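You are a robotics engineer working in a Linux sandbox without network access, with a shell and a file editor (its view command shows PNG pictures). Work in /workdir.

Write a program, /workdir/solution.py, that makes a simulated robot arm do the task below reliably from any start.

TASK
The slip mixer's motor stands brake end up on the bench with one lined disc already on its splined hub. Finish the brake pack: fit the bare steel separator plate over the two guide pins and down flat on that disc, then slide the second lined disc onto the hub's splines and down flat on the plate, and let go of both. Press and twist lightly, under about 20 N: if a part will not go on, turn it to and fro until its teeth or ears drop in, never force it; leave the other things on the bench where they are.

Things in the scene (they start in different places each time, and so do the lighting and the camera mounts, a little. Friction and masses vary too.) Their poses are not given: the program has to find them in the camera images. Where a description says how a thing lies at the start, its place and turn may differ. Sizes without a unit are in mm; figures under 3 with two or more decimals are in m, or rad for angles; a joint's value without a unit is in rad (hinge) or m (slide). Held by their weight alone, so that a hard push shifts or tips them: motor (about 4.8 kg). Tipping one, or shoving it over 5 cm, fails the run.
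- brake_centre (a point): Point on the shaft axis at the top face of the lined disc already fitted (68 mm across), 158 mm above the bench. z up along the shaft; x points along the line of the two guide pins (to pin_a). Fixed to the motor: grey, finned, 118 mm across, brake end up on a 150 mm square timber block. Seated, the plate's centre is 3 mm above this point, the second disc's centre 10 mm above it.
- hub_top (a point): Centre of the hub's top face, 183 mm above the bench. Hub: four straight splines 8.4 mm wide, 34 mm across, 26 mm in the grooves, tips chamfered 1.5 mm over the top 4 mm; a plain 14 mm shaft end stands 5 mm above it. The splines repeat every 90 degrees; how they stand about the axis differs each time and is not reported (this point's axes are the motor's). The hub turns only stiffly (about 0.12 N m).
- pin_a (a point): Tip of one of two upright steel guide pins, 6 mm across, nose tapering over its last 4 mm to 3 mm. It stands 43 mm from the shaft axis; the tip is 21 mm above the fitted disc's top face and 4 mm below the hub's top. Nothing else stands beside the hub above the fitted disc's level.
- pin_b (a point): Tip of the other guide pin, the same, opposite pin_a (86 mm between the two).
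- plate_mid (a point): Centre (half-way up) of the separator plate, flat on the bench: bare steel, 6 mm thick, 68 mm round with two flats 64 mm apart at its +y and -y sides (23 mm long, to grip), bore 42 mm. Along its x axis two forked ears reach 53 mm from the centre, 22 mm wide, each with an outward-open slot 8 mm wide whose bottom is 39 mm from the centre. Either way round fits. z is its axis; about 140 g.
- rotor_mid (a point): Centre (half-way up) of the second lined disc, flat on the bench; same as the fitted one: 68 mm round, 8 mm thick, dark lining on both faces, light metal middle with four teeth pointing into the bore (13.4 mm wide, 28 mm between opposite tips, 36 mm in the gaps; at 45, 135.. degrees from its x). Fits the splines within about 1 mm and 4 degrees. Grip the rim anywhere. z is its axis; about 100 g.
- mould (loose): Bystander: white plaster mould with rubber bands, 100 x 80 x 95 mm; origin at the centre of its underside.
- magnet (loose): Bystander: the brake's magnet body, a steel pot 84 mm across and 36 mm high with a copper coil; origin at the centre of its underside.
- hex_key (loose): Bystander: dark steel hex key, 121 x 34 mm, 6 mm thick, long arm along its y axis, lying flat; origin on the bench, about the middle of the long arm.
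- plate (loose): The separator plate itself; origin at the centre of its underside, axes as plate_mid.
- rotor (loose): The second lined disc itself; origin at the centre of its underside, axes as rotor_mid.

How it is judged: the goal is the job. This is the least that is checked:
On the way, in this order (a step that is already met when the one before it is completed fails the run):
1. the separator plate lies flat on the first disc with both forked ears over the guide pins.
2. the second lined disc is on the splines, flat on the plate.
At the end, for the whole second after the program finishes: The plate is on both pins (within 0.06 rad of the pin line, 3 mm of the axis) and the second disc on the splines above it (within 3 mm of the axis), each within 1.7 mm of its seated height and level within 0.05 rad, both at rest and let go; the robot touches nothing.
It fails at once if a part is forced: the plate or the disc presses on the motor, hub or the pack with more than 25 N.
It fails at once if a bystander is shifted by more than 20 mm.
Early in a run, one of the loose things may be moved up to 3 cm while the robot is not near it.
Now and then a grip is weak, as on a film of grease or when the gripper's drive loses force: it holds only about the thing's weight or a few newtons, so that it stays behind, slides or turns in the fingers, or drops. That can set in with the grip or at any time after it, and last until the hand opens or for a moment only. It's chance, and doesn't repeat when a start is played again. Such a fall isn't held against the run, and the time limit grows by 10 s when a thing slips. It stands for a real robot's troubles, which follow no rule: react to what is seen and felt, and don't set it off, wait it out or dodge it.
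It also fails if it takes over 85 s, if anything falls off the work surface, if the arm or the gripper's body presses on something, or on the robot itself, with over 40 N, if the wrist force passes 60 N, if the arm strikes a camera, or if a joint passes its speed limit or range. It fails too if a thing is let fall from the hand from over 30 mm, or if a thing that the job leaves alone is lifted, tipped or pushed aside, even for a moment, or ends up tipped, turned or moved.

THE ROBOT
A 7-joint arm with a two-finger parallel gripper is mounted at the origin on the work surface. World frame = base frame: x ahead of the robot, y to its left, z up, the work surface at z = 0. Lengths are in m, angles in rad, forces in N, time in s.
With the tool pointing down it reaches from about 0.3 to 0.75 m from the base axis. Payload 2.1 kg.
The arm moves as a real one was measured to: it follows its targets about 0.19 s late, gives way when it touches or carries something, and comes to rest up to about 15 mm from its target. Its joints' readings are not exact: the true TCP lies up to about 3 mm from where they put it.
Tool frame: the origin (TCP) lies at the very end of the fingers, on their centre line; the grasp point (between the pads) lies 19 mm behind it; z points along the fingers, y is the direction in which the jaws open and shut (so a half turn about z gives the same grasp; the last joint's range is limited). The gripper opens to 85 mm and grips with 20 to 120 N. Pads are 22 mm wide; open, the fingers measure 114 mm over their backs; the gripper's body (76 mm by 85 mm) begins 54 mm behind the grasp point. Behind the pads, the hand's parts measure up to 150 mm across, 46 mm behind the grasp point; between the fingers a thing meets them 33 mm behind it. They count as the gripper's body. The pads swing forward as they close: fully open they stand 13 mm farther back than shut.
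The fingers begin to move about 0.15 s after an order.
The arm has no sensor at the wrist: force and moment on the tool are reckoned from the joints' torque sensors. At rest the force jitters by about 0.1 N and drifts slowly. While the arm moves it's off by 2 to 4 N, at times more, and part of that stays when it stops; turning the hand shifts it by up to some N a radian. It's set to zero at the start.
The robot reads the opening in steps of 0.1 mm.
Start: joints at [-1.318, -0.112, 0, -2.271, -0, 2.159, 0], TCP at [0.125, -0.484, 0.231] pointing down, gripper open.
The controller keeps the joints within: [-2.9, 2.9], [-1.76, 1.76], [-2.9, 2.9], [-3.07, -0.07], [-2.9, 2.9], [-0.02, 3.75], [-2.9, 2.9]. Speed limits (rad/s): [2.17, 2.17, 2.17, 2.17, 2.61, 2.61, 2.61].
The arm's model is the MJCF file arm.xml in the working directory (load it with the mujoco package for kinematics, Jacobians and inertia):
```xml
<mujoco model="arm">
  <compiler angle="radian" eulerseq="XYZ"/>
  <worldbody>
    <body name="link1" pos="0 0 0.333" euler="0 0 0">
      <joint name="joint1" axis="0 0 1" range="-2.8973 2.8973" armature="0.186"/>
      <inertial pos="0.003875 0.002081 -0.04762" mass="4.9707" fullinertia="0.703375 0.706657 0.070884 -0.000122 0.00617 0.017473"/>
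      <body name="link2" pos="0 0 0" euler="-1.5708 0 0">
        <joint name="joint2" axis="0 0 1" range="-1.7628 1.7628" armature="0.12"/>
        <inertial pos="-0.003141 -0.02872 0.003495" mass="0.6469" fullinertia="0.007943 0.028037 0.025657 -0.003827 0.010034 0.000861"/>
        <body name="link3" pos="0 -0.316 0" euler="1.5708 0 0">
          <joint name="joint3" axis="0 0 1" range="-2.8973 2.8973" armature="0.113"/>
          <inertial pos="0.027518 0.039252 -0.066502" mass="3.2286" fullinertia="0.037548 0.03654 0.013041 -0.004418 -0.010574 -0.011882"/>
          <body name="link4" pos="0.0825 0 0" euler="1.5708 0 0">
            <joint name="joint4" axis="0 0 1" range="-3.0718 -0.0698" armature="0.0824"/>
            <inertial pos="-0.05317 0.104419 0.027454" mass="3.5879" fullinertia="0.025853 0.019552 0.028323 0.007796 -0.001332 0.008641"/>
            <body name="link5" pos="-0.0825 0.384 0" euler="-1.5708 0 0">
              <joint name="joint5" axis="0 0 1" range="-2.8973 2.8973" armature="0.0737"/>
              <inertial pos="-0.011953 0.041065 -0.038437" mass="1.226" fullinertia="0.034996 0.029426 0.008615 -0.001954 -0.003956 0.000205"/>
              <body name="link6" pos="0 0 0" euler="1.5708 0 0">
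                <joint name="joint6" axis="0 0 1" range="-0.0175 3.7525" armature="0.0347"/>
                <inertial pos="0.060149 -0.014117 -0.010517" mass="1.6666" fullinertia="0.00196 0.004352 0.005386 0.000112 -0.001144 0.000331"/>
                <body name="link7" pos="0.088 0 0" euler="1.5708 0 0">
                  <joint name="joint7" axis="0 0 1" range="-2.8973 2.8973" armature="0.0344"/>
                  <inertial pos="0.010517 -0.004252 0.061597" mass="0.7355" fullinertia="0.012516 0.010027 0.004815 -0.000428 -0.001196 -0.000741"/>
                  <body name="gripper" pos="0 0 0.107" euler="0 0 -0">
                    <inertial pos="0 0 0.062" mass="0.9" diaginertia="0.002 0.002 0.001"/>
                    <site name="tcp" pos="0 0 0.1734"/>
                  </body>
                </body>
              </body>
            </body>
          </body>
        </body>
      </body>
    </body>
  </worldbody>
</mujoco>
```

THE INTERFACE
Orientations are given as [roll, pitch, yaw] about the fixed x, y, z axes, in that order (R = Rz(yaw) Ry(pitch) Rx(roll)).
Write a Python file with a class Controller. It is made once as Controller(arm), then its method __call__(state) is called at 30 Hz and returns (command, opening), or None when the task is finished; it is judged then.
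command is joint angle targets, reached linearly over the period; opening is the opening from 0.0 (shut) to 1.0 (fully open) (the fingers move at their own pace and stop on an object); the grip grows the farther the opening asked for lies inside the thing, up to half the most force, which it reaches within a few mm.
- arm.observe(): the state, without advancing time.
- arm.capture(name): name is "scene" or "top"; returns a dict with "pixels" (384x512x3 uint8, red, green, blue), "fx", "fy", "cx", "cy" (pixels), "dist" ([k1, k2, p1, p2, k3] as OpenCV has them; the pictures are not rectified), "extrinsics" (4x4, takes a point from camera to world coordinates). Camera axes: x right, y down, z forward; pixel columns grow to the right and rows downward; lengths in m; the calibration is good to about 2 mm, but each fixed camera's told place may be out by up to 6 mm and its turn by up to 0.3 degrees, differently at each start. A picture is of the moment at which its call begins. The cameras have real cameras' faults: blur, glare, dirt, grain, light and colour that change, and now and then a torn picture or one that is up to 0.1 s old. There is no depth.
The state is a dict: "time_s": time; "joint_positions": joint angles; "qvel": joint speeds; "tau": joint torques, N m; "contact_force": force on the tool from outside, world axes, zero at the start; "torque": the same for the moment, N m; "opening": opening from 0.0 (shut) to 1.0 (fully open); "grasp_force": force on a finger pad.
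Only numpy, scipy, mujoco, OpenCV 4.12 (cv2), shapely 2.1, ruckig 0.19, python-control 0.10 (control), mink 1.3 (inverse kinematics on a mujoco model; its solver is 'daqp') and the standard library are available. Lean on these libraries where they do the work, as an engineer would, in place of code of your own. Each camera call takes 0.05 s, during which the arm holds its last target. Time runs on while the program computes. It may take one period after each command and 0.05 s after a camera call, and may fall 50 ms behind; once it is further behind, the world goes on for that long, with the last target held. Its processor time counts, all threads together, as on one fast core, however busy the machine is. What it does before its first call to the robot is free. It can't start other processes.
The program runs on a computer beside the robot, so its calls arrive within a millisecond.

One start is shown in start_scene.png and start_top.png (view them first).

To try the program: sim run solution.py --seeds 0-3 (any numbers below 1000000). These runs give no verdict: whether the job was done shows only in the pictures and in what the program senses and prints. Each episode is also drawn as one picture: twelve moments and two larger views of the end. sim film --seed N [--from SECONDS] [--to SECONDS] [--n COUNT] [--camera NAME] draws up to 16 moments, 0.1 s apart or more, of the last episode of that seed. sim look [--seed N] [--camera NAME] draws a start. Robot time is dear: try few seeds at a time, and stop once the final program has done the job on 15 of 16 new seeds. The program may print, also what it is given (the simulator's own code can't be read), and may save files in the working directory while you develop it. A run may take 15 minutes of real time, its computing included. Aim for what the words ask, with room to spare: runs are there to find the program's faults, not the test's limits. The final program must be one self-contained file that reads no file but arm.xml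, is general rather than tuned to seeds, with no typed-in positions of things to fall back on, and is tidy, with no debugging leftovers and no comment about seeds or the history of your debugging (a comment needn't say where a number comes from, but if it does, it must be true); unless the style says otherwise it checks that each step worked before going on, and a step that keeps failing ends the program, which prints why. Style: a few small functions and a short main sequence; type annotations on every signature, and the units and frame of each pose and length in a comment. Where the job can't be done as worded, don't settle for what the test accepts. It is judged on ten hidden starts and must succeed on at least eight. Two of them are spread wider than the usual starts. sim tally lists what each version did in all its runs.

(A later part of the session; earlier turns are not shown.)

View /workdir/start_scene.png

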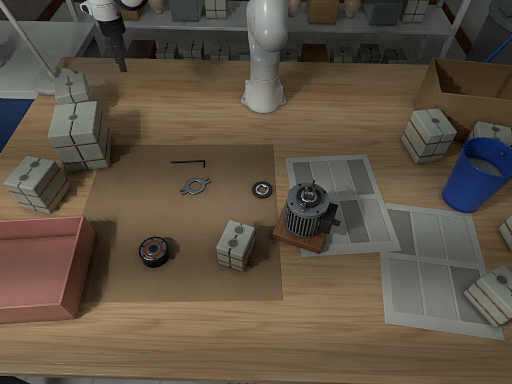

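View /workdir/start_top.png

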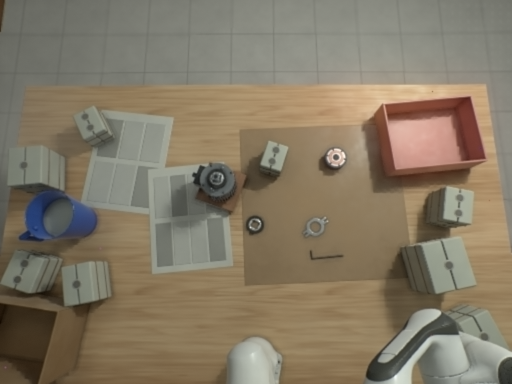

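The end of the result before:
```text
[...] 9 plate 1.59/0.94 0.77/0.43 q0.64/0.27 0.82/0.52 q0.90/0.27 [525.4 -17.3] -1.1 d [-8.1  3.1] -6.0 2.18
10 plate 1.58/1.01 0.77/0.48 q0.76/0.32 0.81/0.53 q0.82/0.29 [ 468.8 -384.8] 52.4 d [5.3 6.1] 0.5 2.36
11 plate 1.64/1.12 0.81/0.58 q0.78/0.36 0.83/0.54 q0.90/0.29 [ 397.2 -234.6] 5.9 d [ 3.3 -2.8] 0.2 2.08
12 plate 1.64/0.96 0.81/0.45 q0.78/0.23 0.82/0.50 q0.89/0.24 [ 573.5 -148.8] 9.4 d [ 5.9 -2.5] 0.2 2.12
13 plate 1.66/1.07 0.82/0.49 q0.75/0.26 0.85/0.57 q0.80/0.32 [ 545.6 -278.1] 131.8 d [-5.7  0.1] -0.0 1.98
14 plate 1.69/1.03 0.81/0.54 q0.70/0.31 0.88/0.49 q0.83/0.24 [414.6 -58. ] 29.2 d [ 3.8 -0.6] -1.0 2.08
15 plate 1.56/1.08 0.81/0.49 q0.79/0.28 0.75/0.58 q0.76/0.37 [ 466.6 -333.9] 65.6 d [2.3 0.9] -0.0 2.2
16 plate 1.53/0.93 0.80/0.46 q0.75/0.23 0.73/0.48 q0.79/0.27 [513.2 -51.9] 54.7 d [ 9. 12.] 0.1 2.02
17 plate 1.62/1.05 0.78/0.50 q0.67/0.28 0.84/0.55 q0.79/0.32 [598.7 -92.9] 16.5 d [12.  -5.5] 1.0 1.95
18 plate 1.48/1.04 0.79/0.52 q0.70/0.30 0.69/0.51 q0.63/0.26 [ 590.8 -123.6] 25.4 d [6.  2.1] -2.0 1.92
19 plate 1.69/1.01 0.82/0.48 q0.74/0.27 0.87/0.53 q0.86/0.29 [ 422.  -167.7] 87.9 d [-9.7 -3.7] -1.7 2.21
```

```bash
cd /workdir; cat > dev/v5.py <<'E'
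from common import *
from vision import *
R={}
for part in (PLATE,DISC):
  tiles=[]
  for s in range(20):
    d=load(s); V=[View(d[n]['frames']) for n in ('top','scene')]
    S=[part_scores(v,part,part.thick) for v in V]; row=[]
    for n,v,(a,y) in zip(('top','scene'),V,S):
        ii=np.unravel_index(a.argmax(),a.shape)
        p,q=fit_part(v,part,np.r_[BENCH[ii],y[ii]],part.thick); R[s,part.name,n]=p
        h=part.reach+.008
        G=grid(-h,h,-h,h,h/120)@rot(p[2]).T+p[:2]; uv=v.project(G,part.thick).astype(np.float32)
        im=cv2.remap(v.image,uv,None,cv2.INTER_CUBIC); cv2.putText(im,str(s),(5,20),0,.7,(255,0,0),2); row.append(im)
    tiles.append(np.hstack(row))
  save(f'data/{part.name}.png',np.vstack([np.hstack(tiles[i:i+4]) for i in range(0,20,4)]))
pickle.dump(R,open('data/p.pkl','wb'))
E
python dev/v5.py
```

View /workdir/data/plate.png

View /workdir/data/disc.png

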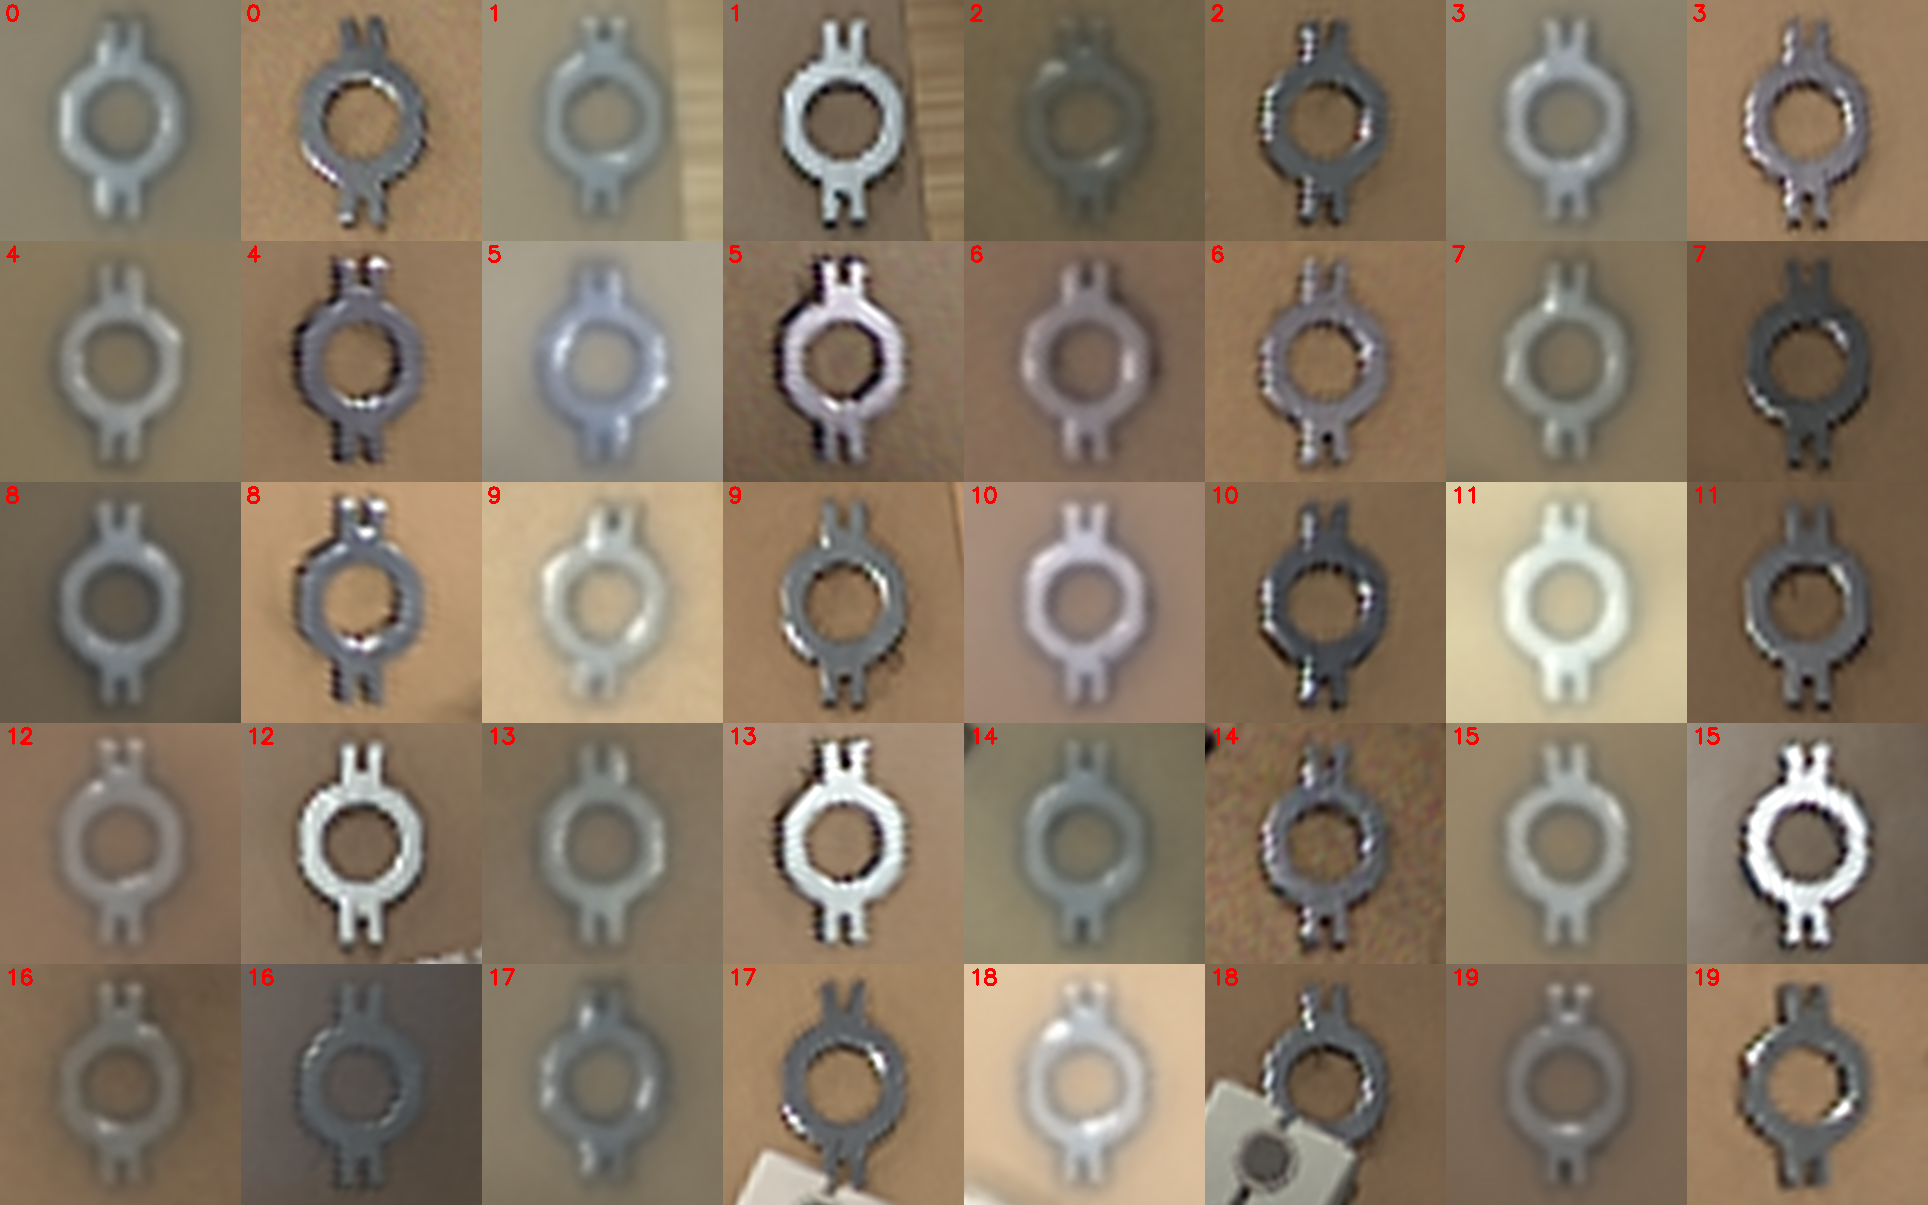

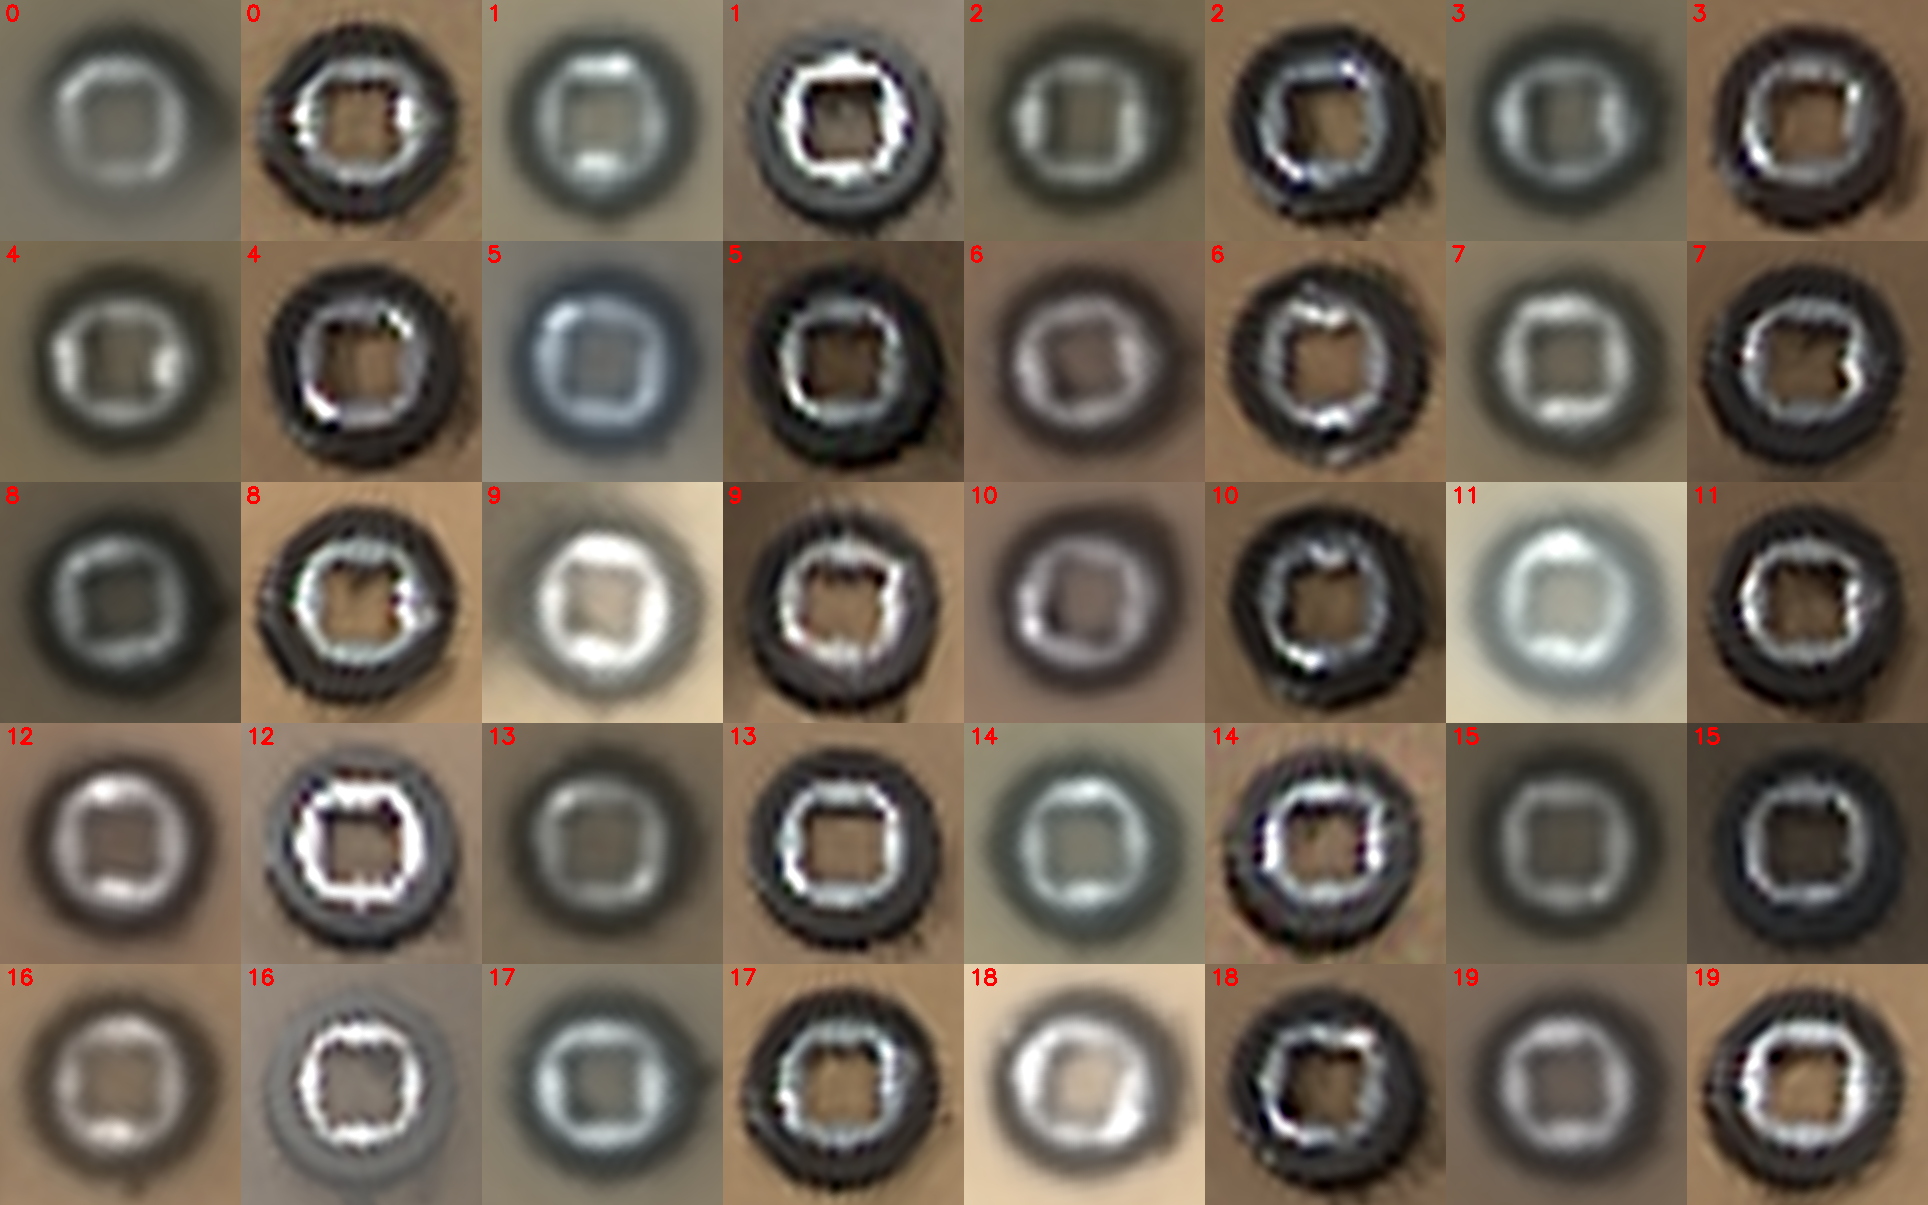

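```bash
cd /workdir; cat > dev/exp1.py <<'E'
import numpy as np, pickle, mujoco
from scipy.spatial.transform import Rotation as Rot
class Controller:
    def __init__(s, arm):
        s.arm=arm; s.m=mujoco.MjModel.from_xml_path('arm.xml'); s.d=mujoco.MjData(s.m); s.log=[]; s.g=s.run(); s.op=1.; s.tag=''; s.pics={}
    def fk(s,q):
        s.d.qpos[:]=q; mujoco.mj_kinematics(s.m,s.d); mujoco.mj_comPos(s.m,s.d)
        J=np.zeros((6,7)); mujoco.mj_jacSite(s.m,s.d,J[:3],J[3:],0)
        return s.d.site_xpos[0].copy(),s.d.site_xmat[0].reshape(3,3).copy(),J
    def ik(s,P):
        Rd=Rot.from_euler('xyz',[np.pi,0,P[3]]).as_matrix()
        for i in range(3):
            p,R,J=s.fk(s.q); e=np.r_[P[:3]-p,Rot.from_matrix(Rd@R.T).as_rotvec()]
            k=[0,1,3,4,5,6]; s.q[k]+=np.linalg.solve(J[:,k],e)
    def go(s,P,T,lin=False,stop=None):
        A=s.P.copy(); n=max(1,int(T*30)); P=np.array(P,float)
        for i in range(1,n+1):
            u=i/n; u=u if lin else u**3*(10-15*u+6*u*u)
            s.P=A+(P-A)*u; s.ik(s.P); yield
            if stop and stop(): return
    def rel(s,d,T,**k): yield from s.go(s.P+np.array(d),T,**k)
    def run(s):
        s.q=s.st['joint_positions'].copy(); p,R,_=s.fk(s.q); s.P=np.r_[p,np.arctan2(R[1,0],R[0,0])]
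        Z=[0,0,0,0]
        s.tag='move'; yield from s.go([.5,-.05,.25,0],2.2); yield from s.rel(Z,1)
        for a in range(4):
            e=np.eye(4)[a]*(1 if a<3 else 8)
            s.tag=f'ramp{a}'
            yield from s.rel(e*.02,1,lin=True); yield from s.rel(-e*.04,2,lin=True); yield from s.rel(Z,.3)
            s.tag=f'step{a}'
            yield from s.rel(e*.02,.03); yield from s.rel(Z,.7)
        s.tag='down'; s.op=.5; yield from s.go([.46,-.14,.03,0],1.5); yield from s.rel(Z,.7); f0=s.st['contact_force'][2]
        s.tag='touch'; yield from s.rel([0,0,-.08,0],3,lin=True,stop=lambda:s.st['contact_force'][2]-f0>15); yield from s.rel(Z,.5)
        s.tag='up'; yield from s.rel([0,0,.03,0],1.5,lin=True); s.op=1.; yield from s.go([.5765,-.295,.06,-.065],1.3); yield from s.rel(Z,.5)
        s.pics['hover']=[s.arm.capture(n) for n in ('top','scene')]
        s.tag='fix'
        T=np.array([.5765,-.295,.0])
        for i in range(75):
            p=s.fk(s.st['joint_positions'])[0]; T[2]=max(-.005,.06-i*.0016); s.P[:2]+=.08*(T-p)[:2]; s.P[2]=T[2]; s.ik(s.P); yield
        s.tag='close'; s.op=.6; yield from s.rel(Z,1.2)
        s.tag='lift'; yield from s.go([.56,-.27,.24,0],1.5);  yield from s.go([.506,.189,.225,-.58],2); yield from s.rel(Z,.7)
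        s.pics['held']=[s.arm.capture(n) for n in ('top','scene')]
        pickle.dump((s.log,s.pics),open('/workdir/data/exp1.pkl','wb'))
    def __call__(s, st):
        s.st=st
        try: next(s.g)
        except StopIteration: return None
        p,R,_=s.fk(st['joint_positions'])
        s.log.append(dict(st,cmd=s.q.copy(),P=s.P.copy(),p=p,R=R,op=s.op,tag=s.tag))
        return s.q.copy(),s.op
E
time sim run dev/exp1.py --seeds 0; python -c "import matplotlib" ; ls pics
```

```text
seed 0: ran (36.77 s)
  peaks (forces smoothed over 0.04 s; joint_speed as a share of its limit): {'wrist_N': 18.12, 'joint_speed': 0.54}
seed 0 drawn, picture: /workdir/pics/film_21_0.png
1 run
film_21_0.png
look_1.png
look_2.png
look_3.png
look_4.png

real	1m41.614s
user	0m0.066s
sys	0m0.019s
```

```bash
cd /workdir; cat > dev/p1.py <<'E'
import pickle,numpy as np,matplotlib.pyplot as plt,cv2
L,pics=pickle.load(open('data/exp1.pkl','rb'))
g=lambda k:np.array([l[k] for l in L]); t=g('time_s'); P=g('P'); p=g('p'); R=g('R')
f,a=plt.subplots(7,1,figsize=(20,18),sharex=True)
for i in range(3): a[0].plot(t,(p-P[:,:3])[:,i]*1e3,label='xyz'[i])
a[0].set_ylim(-25,25); a[0].legend()
a[1].plot(t,np.degrees(np.c_[R[:,0,2],R[:,1,2],np.arctan2(R[:,1,0],R[:,0,0])-P[:,3]])); a[1].set_ylim(-5,5)
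a[2].plot(t,g('contact_force')); a[3].plot(t,g('torque')); a[4].plot(t,(g('cmd')-g('joint_positions'))*1e3); a[4].set_ylim(-50,50); a[4].legend(range(1,8))
a[5].plot(t,(p-[.5,-.05,.25])*1e3);a[5].plot(t,(P[:,:3]-[.5,-.05,.25])*1e3,':'); a[5].set_ylim(-30,30)
a[6].plot(t,g('opening')*85,t,g('grasp_force'),t,p[:,2]*1e3); a[6].set_ylim(-10,90)
for x in a:x.grid()
plt.tight_layout(); plt.savefig('data/a.png',dpi=95)
cv2.imwrite('data/b.png',cv2.resize(np.vstack([np.hstack([c['pixels'][40:300,100:420] for c in pics[k]]) for k in pics])[...,::-1],None,fx=3,fy=3,interpolation=cv2.INTER_CUBIC))
E
python dev/p1.py
```

View /workdir/data/a.png

View /workdir/data/b.png

View /workdir/pics/film_21_0.png

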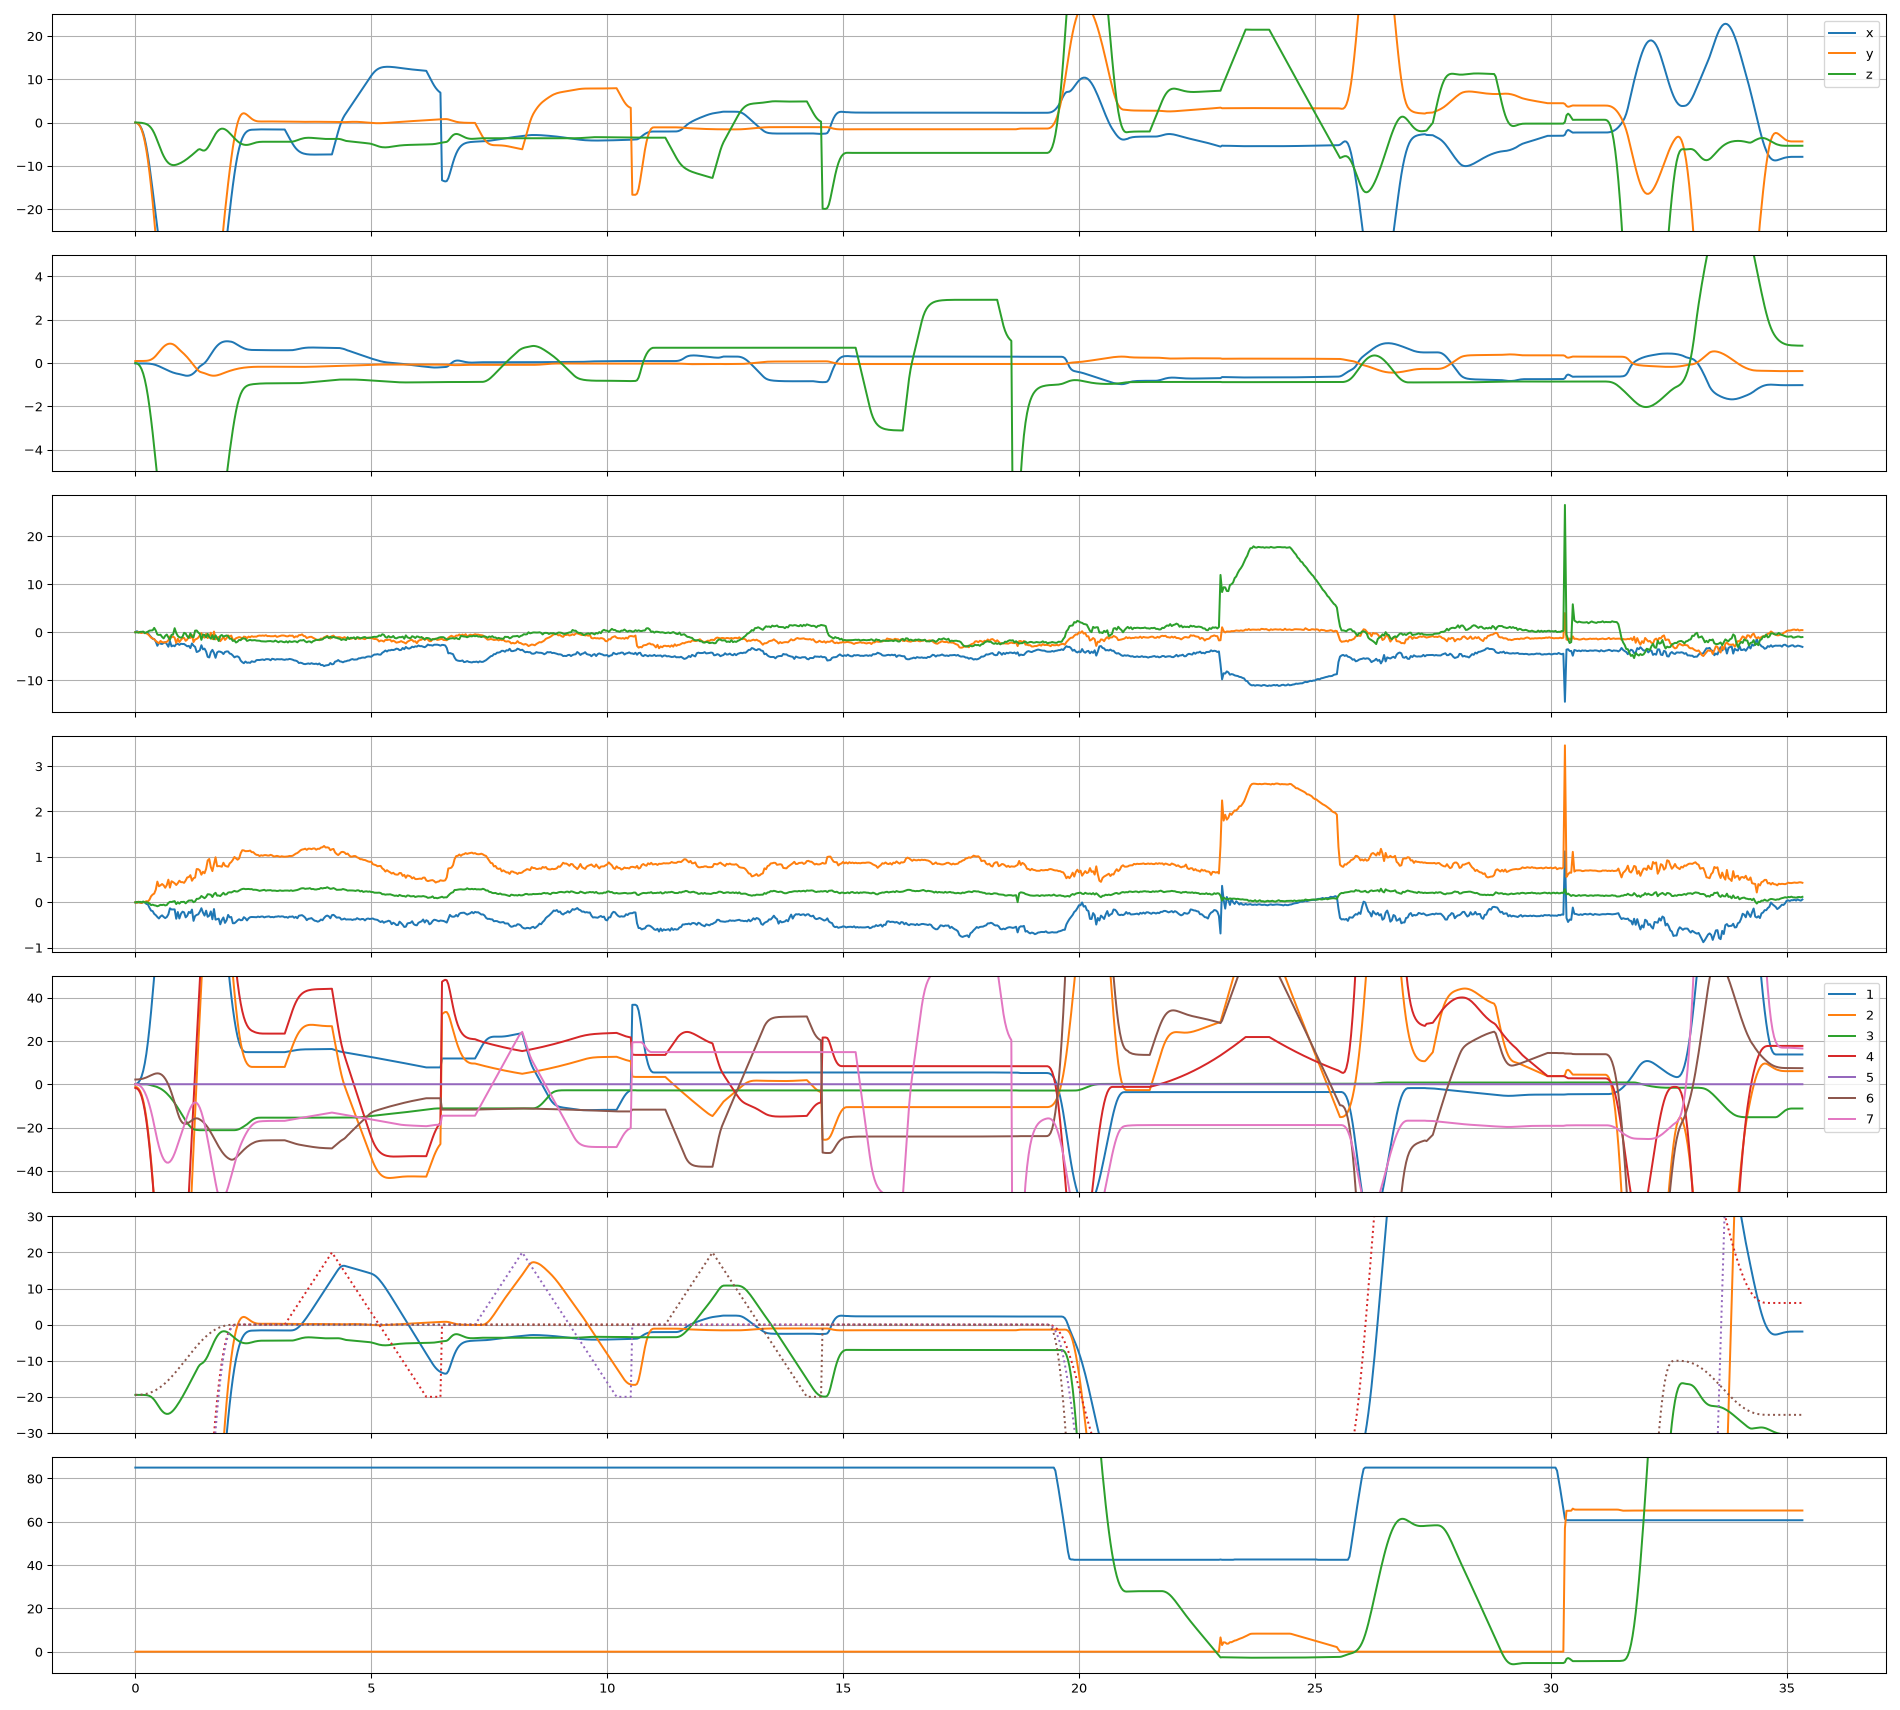

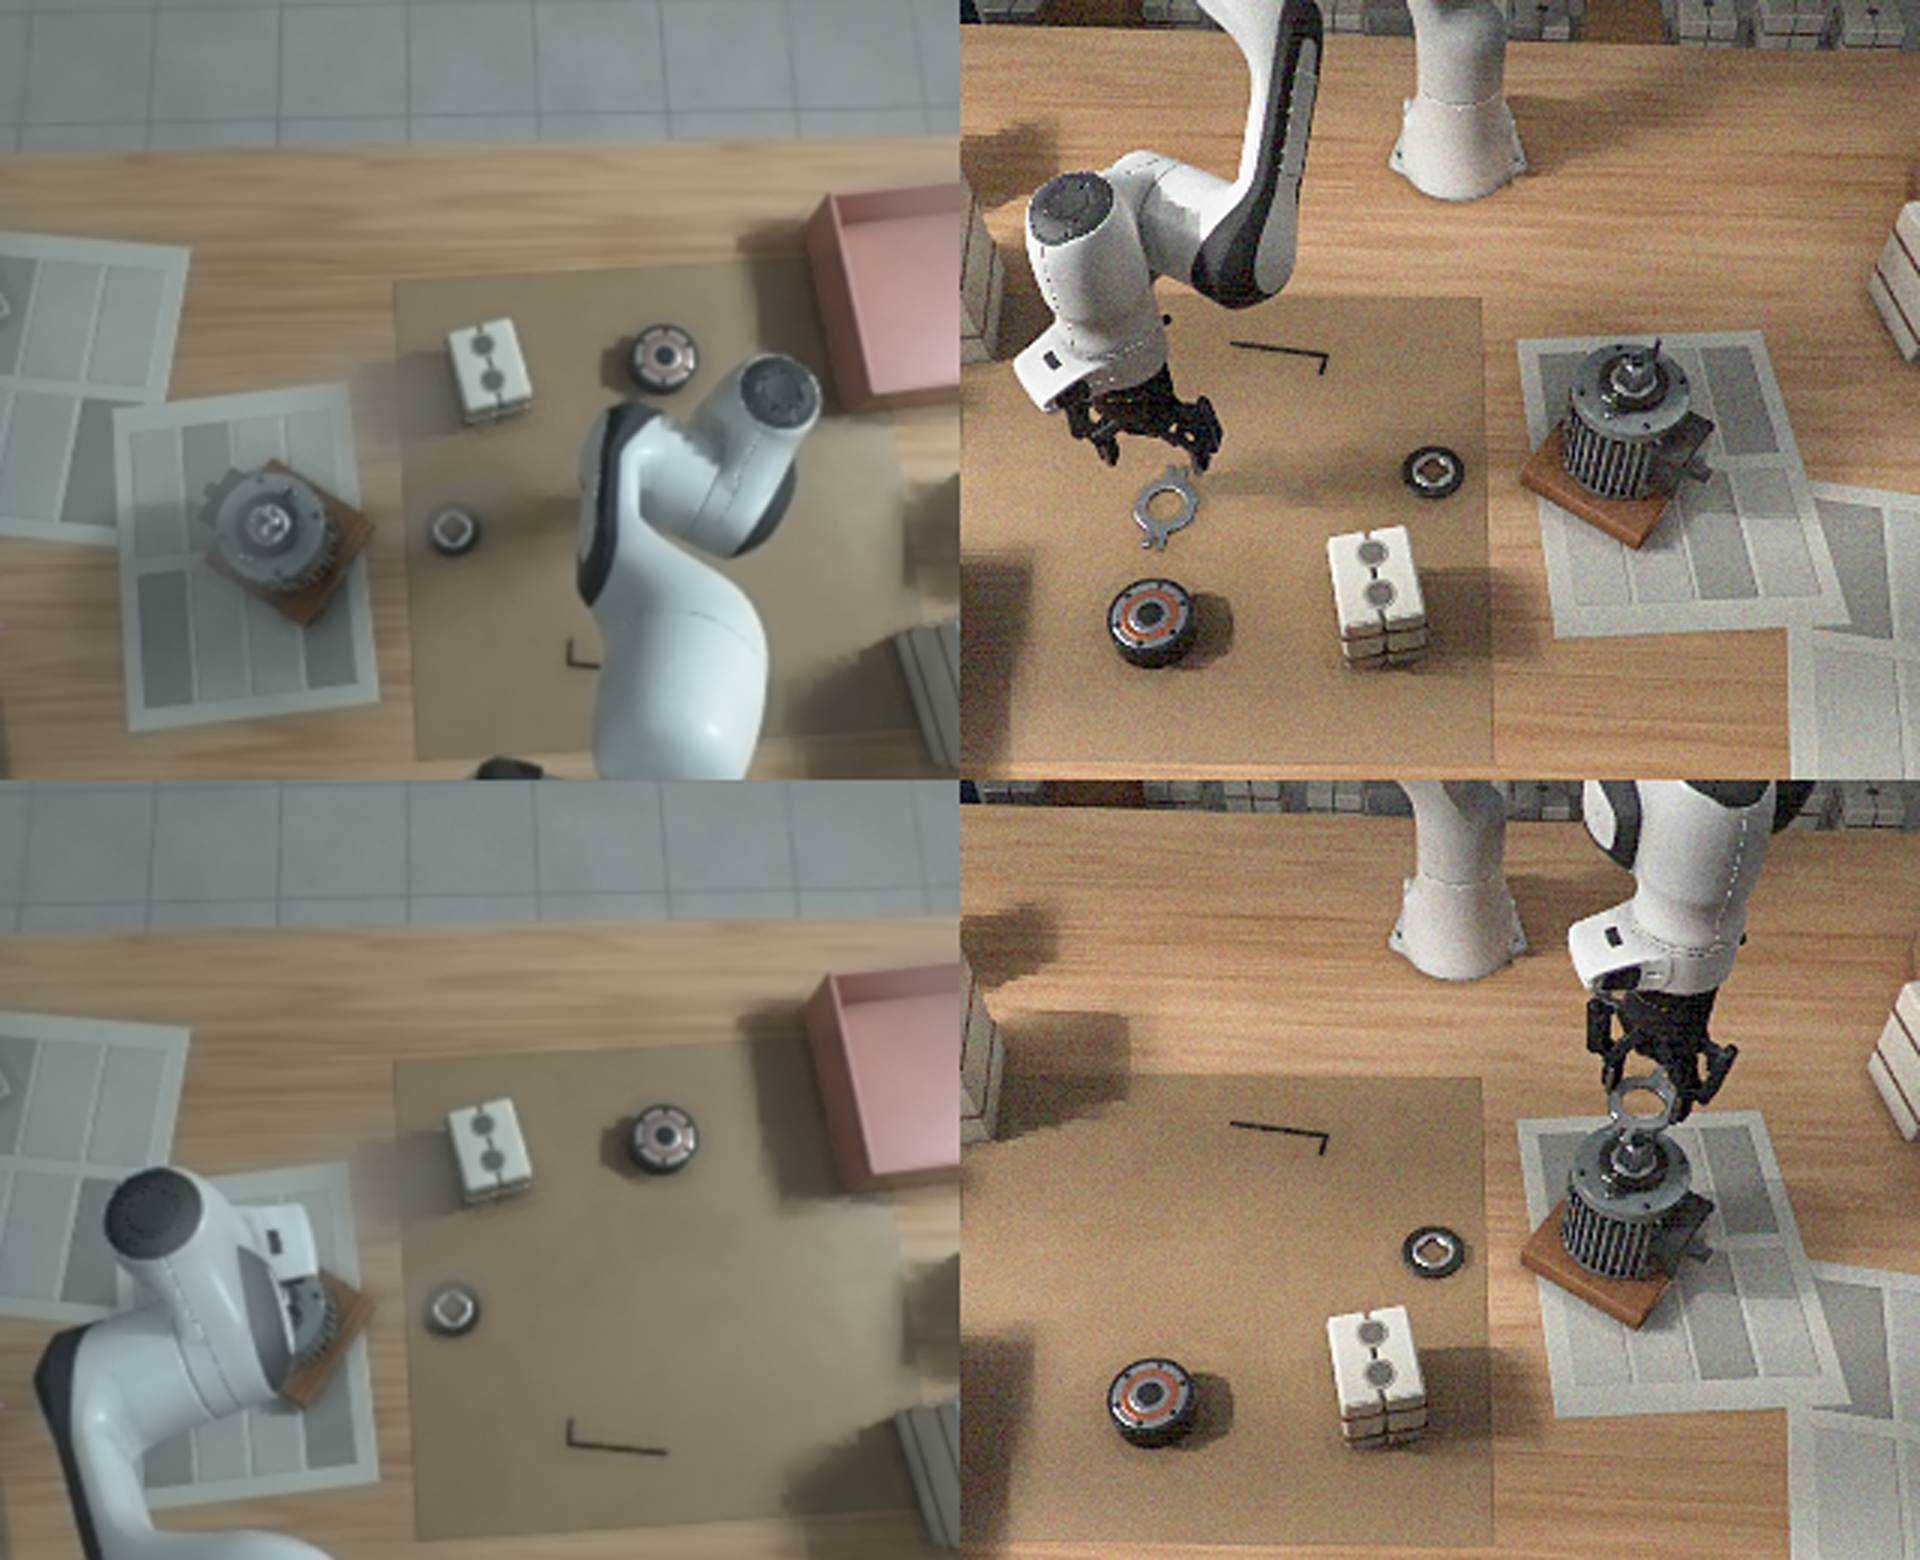

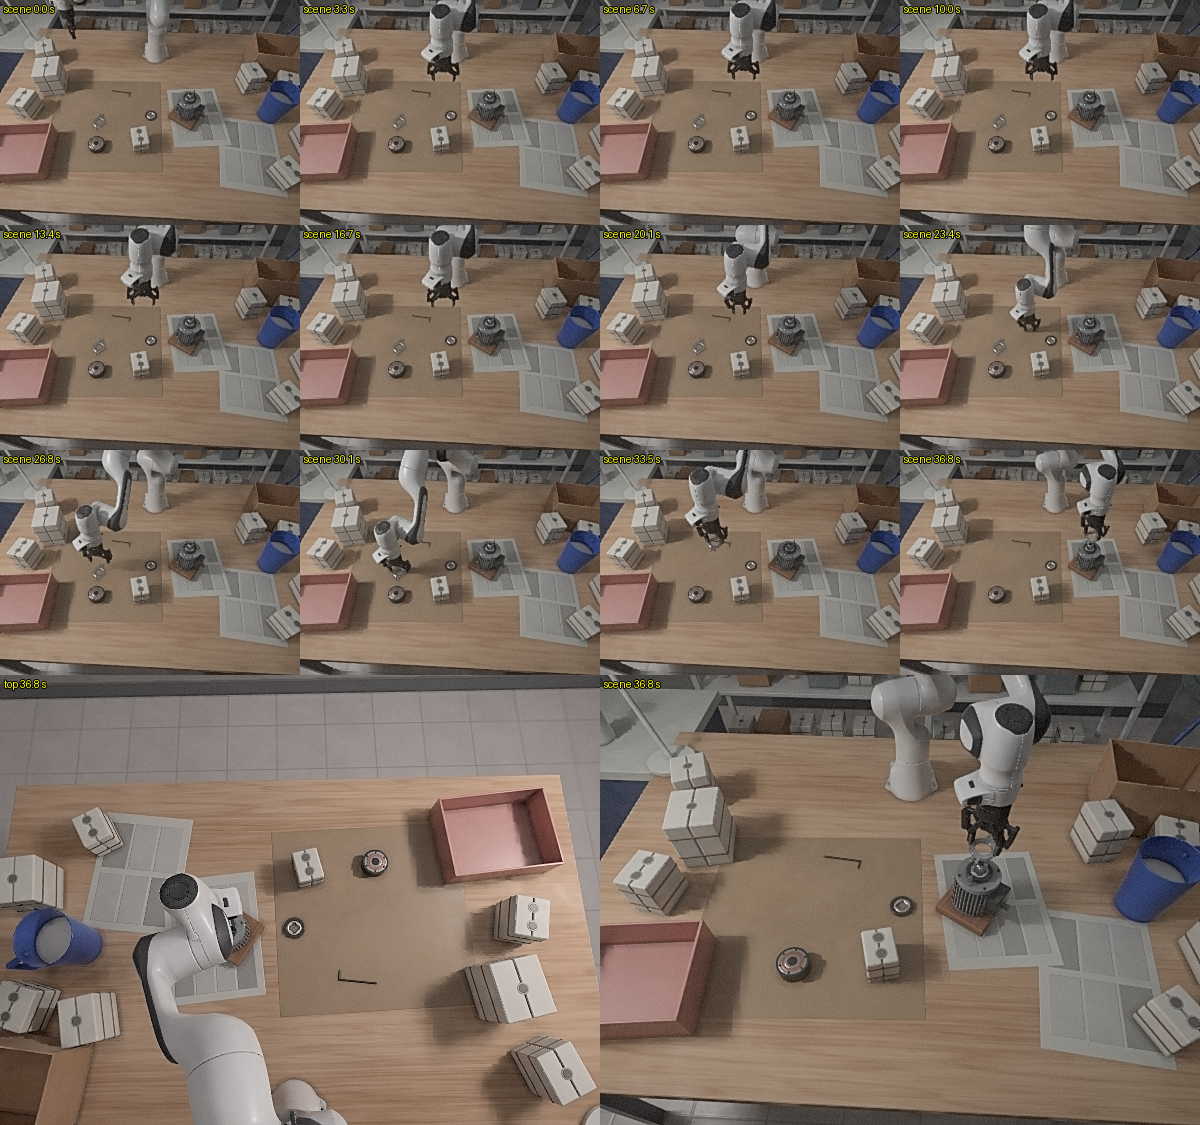

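```bash
cd /workdir; cat > dev/id1.py <<'E'
import pickle,numpy as np,mujoco
from scipy.optimize import least_squares
np.set_printoptions(precision=3,suppress=True,linewidth=170)
L,_=pickle.load(open('data/exp1.pkl','rb'))
g=lambda k:np.array([l[k] for l in L]); t=g('time_s'); q=g('joint_positions'); v=g('qvel'); c=g('cmd'); tag=g('tag')
print(np.unique(np.diff(t).round(4)))
m=mujoco.MjModel.from_xml_path('arm.xml'); m.opt.gravity[:]=0; d=mujoco.MjData(m)
acc=np.gradient(v,t,axis=0); T=[];JJ=[]
for i in range(len(t)):
    d.qpos[:]=q[i]; d.qvel[:]=v[i]; d.qacc[:]=acc[i]; mujoco.mj_inverse(m,d); T.append(d.qfrc_inverse.copy())
    J=np.zeros((6,7)); mujoco.mj_jacSite(m,d,J[:3],J[3:],0); JJ.append(J)
T=np.array(T); JJ=np.array(JJ)
print('rest noise q',q[480:560,:6].std(0)*1e3,'v',v[480:560].std(0))
ok=(t<22.8)|((t>26)&(t<30))
for off in (0,.1,.1734,.2):
  for delay in (0,.02,.04,.06,.08,.1):
    cd=np.stack([np.interp(t-delay-1/30,t,c[:,j]) for j in range(7)],1); e=cd-q
    Jl=JJ[:,:3]+np.cross(JJ[:,3:],np.array([0,0,off])[None,:,None],axis=1); Jr=JJ[:,3:]
    A=np.einsum('nki,nkj->nij',Jl,Jl); B=np.einsum('nki,nkj->nij',Jr,Jr); mv=lambda M,x:np.einsum('nij,nj->ni',M,x)
    Kq=np.array([40,30,50,25,35,25,10.]); I=np.eye(7)
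    X=np.concatenate([np.stack([mv(A,e),mv(B,e),-mv(A,v),-mv(B,v)],-1),-v[:,:,None]*I,-np.sign(v)[:,:,None]*I,np.ones_like(v)[:,:,None]*I],-1)
    Y=T-Kq*e; w=ok[:,None]&(abs(v)>.012)
    x=np.linalg.lstsq(X[w],Y[w],rcond=None)[0]; print(off,delay,(X[w]@x-Y[w]).std().round(3),x[:4],x[4:11],x[11:18],x[18:])
for i in range(682,694): print(t[i].round(2),L[i]['p']*1e3,L[i]['contact_force'],L[i]['opening']*85)
for i in range(896,915): print(t[i].round(2),L[i]['op'],L[i]['p']*1e3,L[i]['contact_force'],L[i]['opening']*85,L[i]['grasp_force'])
E
python dev/id1.py
```

```text
[0.033 0.033 0.133]
rest noise q [0.002 0.002 0.002 0.002 0.002 0.036] v [0.001 0.001 0.001 0.001 0.001 0.001 0.116]
0 0 0.275 [139.132   0.175  18.991   0.225] [ 7.889  6.917  2.285  7.004 -0.     4.086  1.503] [0.487 0.504 0.112 0.563 0.    0.558 0.177] [-0.103  0.447  0.474 -0.385  0.    -0.082  0.02 ]
0 0.02 0.237 [182.824   3.067  22.642   0.683] [7.2   6.605 3.193 6.696 0.    3.475 1.383] [ 0.52   0.515  0.187  0.635 -0.     0.624  0.222] [-0.106  0.538  0.399 -0.454  0.    -0.13   0.021]
0 0.04 0.223 [229.59    6.543  25.057   1.111] [6.502 6.315 4.405 6.383 0.    2.838 1.321] [0.556 0.523 0.222 0.71  0.    0.699 0.273] [-0.111  0.635  0.356 -0.53   0.    -0.181  0.021]
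0 0.06 0.236 [270.424  11.856  24.706   1.653] [5.826 6.075 7.075 6.05  0.    2.189 1.332] [0.585 0.521 0.208 0.766 0.    0.787 0.349] [-0.135  0.723  0.323 -0.602  0.    -0.234  0.02 ]
0 0.08 0.28 [310.555  15.369  23.093   1.764] [ 5.107  5.762  8.477  5.685 -0.     1.541  1.17 ] [0.608 0.524 0.169 0.817 0.    0.858 0.408] [-0.135  0.807  0.341 -0.663  0.    -0.275  0.019]
0 0.1 0.383 [297.647  14.836  16.252   1.373] [4.362 5.265 8.887 5.214 0.    1.054 0.847] [ 0.585  0.515  0.048  0.782 -0.     0.848  0.415] [-0.114  0.792  0.441 -0.631  0.    -0.251  0.018]
0.1 0 0.258 [159.073   0.517  22.08    0.282] [ 7.91   7.221  3.742  6.971 -0.     4.256  1.502] [0.506 0.605 0.196 0.569 0.    0.489 0.182] [-0.095  0.494  0.391 -0.384  0.    -0.031  0.02 ]
0.1 0.02 0.2 [214.573   4.011  27.136   0.835] [ 7.206  7.011  4.395  6.662 -0.     3.686  1.38 ] [0.548 0.652 0.302 0.649 0.    0.54  0.236] [-0.096  0.614  0.3   -0.464  0.    -0.071  0.023]
0.1 0.04 0.154 [280.819   8.557  31.512   1.406] [ 6.488  6.864  5.255  6.357 -0.     3.082  1.328] [ 0.599  0.705  0.375  0.742 -0.     0.604  0.303] [-0.101  0.755  0.24  -0.562  0.    -0.12   0.024]
0.1 0.06 0.13 [350.648  15.704  33.392   2.147] [ 5.796  6.819  7.775  6.04  -0.     2.446  1.374] [ 0.65   0.748  0.402  0.828 -0.     0.694  0.404] [-0.127  0.906  0.186 -0.672  0.    -0.179  0.023]
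0.1 0.08 0.16 [433.621  21.686  34.267   2.447] [ 5.049  6.749  8.68   5.716 -0.     1.78   1.238] [0.706 0.808 0.409 0.929 0.    0.778 0.5  ] [-0.127  1.081  0.191 -0.791  0.    -0.24   0.024]
0.1 0.1 0.31 [444.631  22.076  26.921   2.002] [ 4.294  6.346  8.492  5.284 -0.     1.237  0.891] [ 0.701  0.81   0.279  0.926 -0.     0.789  0.524] [-0.097  1.113  0.32  -0.795  0.    -0.238  0.023]
0.1734 0 0.256 [163.46    0.384  22.48    0.243] [ 7.96   7.509  5.492  6.891 -0.     4.426  1.513] [ 0.512  0.674  0.223  0.549 -0.     0.444  0.18 ] [-0.087  0.517  0.347 -0.368  0.     0.015  0.02 ]
0.1734 0.02 0.194 [221.413   3.96   27.794   0.814] [7.251 7.385 6.047 6.559 0.    3.91  1.389] [0.556 0.746 0.339 0.621 0.    0.48  0.235] [-0.087  0.65   0.253 -0.446  0.    -0.012  0.022]
0.1734 0.04 0.14 [292.457   8.706  32.643   1.418] [6.523 7.351 6.672 6.228 0.    3.372 1.335] [0.611 0.831 0.428 0.706 0.    0.527 0.305] [-0.089  0.81   0.19  -0.545  0.    -0.047  0.024]
0.1734 0.06 0.095 [371.275  16.219  35.289   2.209] [ 5.815  7.452  8.834  5.879 -0.     2.808  1.384] [ 0.67   0.913  0.475  0.79  -0.     0.601  0.411] [-0.111  0.988  0.133 -0.662  0.    -0.095  0.024]
0.1734 0.08 0.111 [470.457  22.897  37.3     2.579] [5.039 7.573 9.034 5.528 0.    2.217 1.253] [0.738 1.023 0.51  0.895 0.    0.667 0.517] [-0.105  1.208  0.139 -0.798  0.    -0.145  0.025]
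0.1734 0.1 0.284 [498.861  23.9    30.595   2.168] [4.259 7.277 8.041 5.107 0.    1.676 0.9  ] [0.747 1.049 0.395 0.911 0.    0.679 0.551] [-0.071  1.28   0.279 -0.826  0.    -0.152  0.025]
0.2 0 0.258 [162.364   0.227  22.158   0.207] [7.983 7.619 6.237 6.847 0.    4.495 1.52 ] [ 0.513  0.694  0.223  0.536 -0.     0.431  0.178] [-0.084  0.522  0.337 -0.359  0.     0.033  0.02 ]
0.2 0.02 0.199 [219.498   3.72   27.361   0.767] [7.273 7.522 6.762 6.501 0.    4.001 1.396] [0.556 0.774 0.339 0.602 0.    0.461 0.232] [-0.082  0.656  0.245 -0.435  0.     0.011  0.022]
0.2 0.04 0.149 [289.277   8.339  32.07    1.358] [ 6.543  7.519  7.302  6.152 -0.     3.492  1.338] [0.61  0.867 0.428 0.681 0.    0.502 0.3  ] [-0.083  0.818  0.184 -0.53   0.    -0.018  0.023]
0.2 0.06 0.112 [366.431  15.611  34.598   2.128] [5.828 7.652 9.28  5.78  0.    2.961 1.381] [0.668 0.957 0.475 0.758 0.    0.568 0.402] [-0.103  0.997  0.132 -0.643  0.    -0.058  0.023]
0.2 0.08 0.131 [463.08   22.     36.472   2.482] [5.045 7.808 9.215 5.405 0.    2.41  1.245] [ 0.734  1.077  0.511  0.852 -0.     0.624  0.504] [-0.095  1.216  0.143 -0.773  0.    -0.1    0.024]
0.2 0.1 0.291 [491.575  22.958  29.908   2.09 ] [ 4.26   7.528  8.031  4.977 -0.     1.883  0.894] [0.744 1.106 0.402 0.867 0.    0.632 0.536] [-0.059  1.291  0.284 -0.802  0.    -0.106  0.024]
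22.73 [ 455.263 -136.814    4.321] [-4.093 -1.41   0.411] 42.43629976580796
22.77 [ 455.167 -136.788    3.451] [-4.081 -1.292  0.84 ] 42.43629976580796
22.8 [ 455.067 -136.754    2.577] [-3.769 -0.88   0.679] 42.43629976580796
22.83 [ 454.964 -136.723    1.704] [-3.963 -0.799  1.005] 42.43629976580796
22.87 [ 454.858 -136.692    0.828] [-3.858 -0.663  0.944] 42.43629976580796
22.9 [ 454.754 -136.658   -0.044] [-3.916 -0.799  1.017] 42.43629976580796
22.93 [ 454.643 -136.629   -0.92 ] [-4.119 -0.828  0.791] 42.43629976580796
22.97 [ 454.532 -136.592   -1.797] [-3.994 -1.711  1.082] 42.43629976580796
23.0 [ 454.441 -136.567   -2.658] [-6.655 -1.661 11.924] 42.56768149882904
23.03 [ 454.661 -136.705   -2.58 ] [-9.814  1.031  8.354] 42.43629976580796
23.07 [ 454.633 -136.695   -2.594] [-8.542  0.231  9.363] 42.43629976580796
23.1 [ 454.635 -136.695   -2.591] [-8.608 -0.045  9.324] 42.43629976580796
29.97 0.6 [ 577.946 -295.791   -5.255] [-4.47  -1.055  0.305] 85.00398126463699 0.0
30.0 0.6 [ 577.944 -295.79    -5.259] [-4.604 -1.159  0.162] 85.00398126463699 0.0
30.03 0.6 [ 577.948 -295.788   -5.256] [-4.593 -1.203  0.219] 85.00398126463699 0.0
30.07 0.6 [ 577.949 -295.791   -5.254] [-4.487 -1.274  0.159] 85.00398126463699 0.0
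30.1 0.6 [ 577.95  -295.79    -5.256] [-4.481 -1.227  0.276] 85.00398126463699 0.0
30.13 0.6 [ 577.951 -295.793   -5.255] [-4.53  -1.232  0.026] 83.55878220140517 0.0
30.17 0.6 [ 577.969 -295.797   -5.25 ] [-4.319 -1.247  0.098] 79.48594847775175 0.0
30.2 0.6 [ 577.968 -295.801   -5.249] [-4.491 -1.137  0.079] 75.15035128805621 0.0
30.23 0.6 [ 577.969 -295.802   -5.248] [-4.582 -1.241  0.244] 70.5519906323185 0.0
30.27 0.6 [ 577.972 -295.8     -5.248] [-4.466 -1.146  0.278] 65.9536299765808 0.0
30.3 0.6 [ 578.207 -295.971   -4.862] [-14.482   3.997  26.496] 61.3552693208431 57.01755755976592
30.33 0.6 [ 579.012 -296.439   -3.341] [-3.616 -1.525 -0.506] 60.69836065573771 65.03911468171282
30.37 0.6 [ 579.302 -296.618   -2.955] [-3.545 -1.616 -1.453] 60.69836065573771 65.05443357891636
30.4 0.6 [ 579.159 -296.557   -3.257] [-3.916 -1.308 -2.252] 60.69836065573771 65.09448401571717
30.43 0.6 [ 578.902 -296.422   -3.833] [-3.892 -1.638 -2.05 ] 60.69836065573771 65.10161268466618
30.47 0.6 [ 578.693 -296.313   -4.378] [-4.892 -0.861  5.817] 60.69836065573771 66.05574757209979
30.5 0.6 [ 578.709 -296.328   -4.368] [-3.697 -1.393  2.437] 60.69836065573771 65.66820823587477
30.53 0.6 [ 578.713 -296.329   -4.365] [-3.813 -1.358  2.212] 60.69836065573771 65.59930124814855
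30.57 0.6 [ 578.714 -296.331   -4.364] [-3.916 -1.423  2.037] 60.69836065573771 65.60109017940704
```

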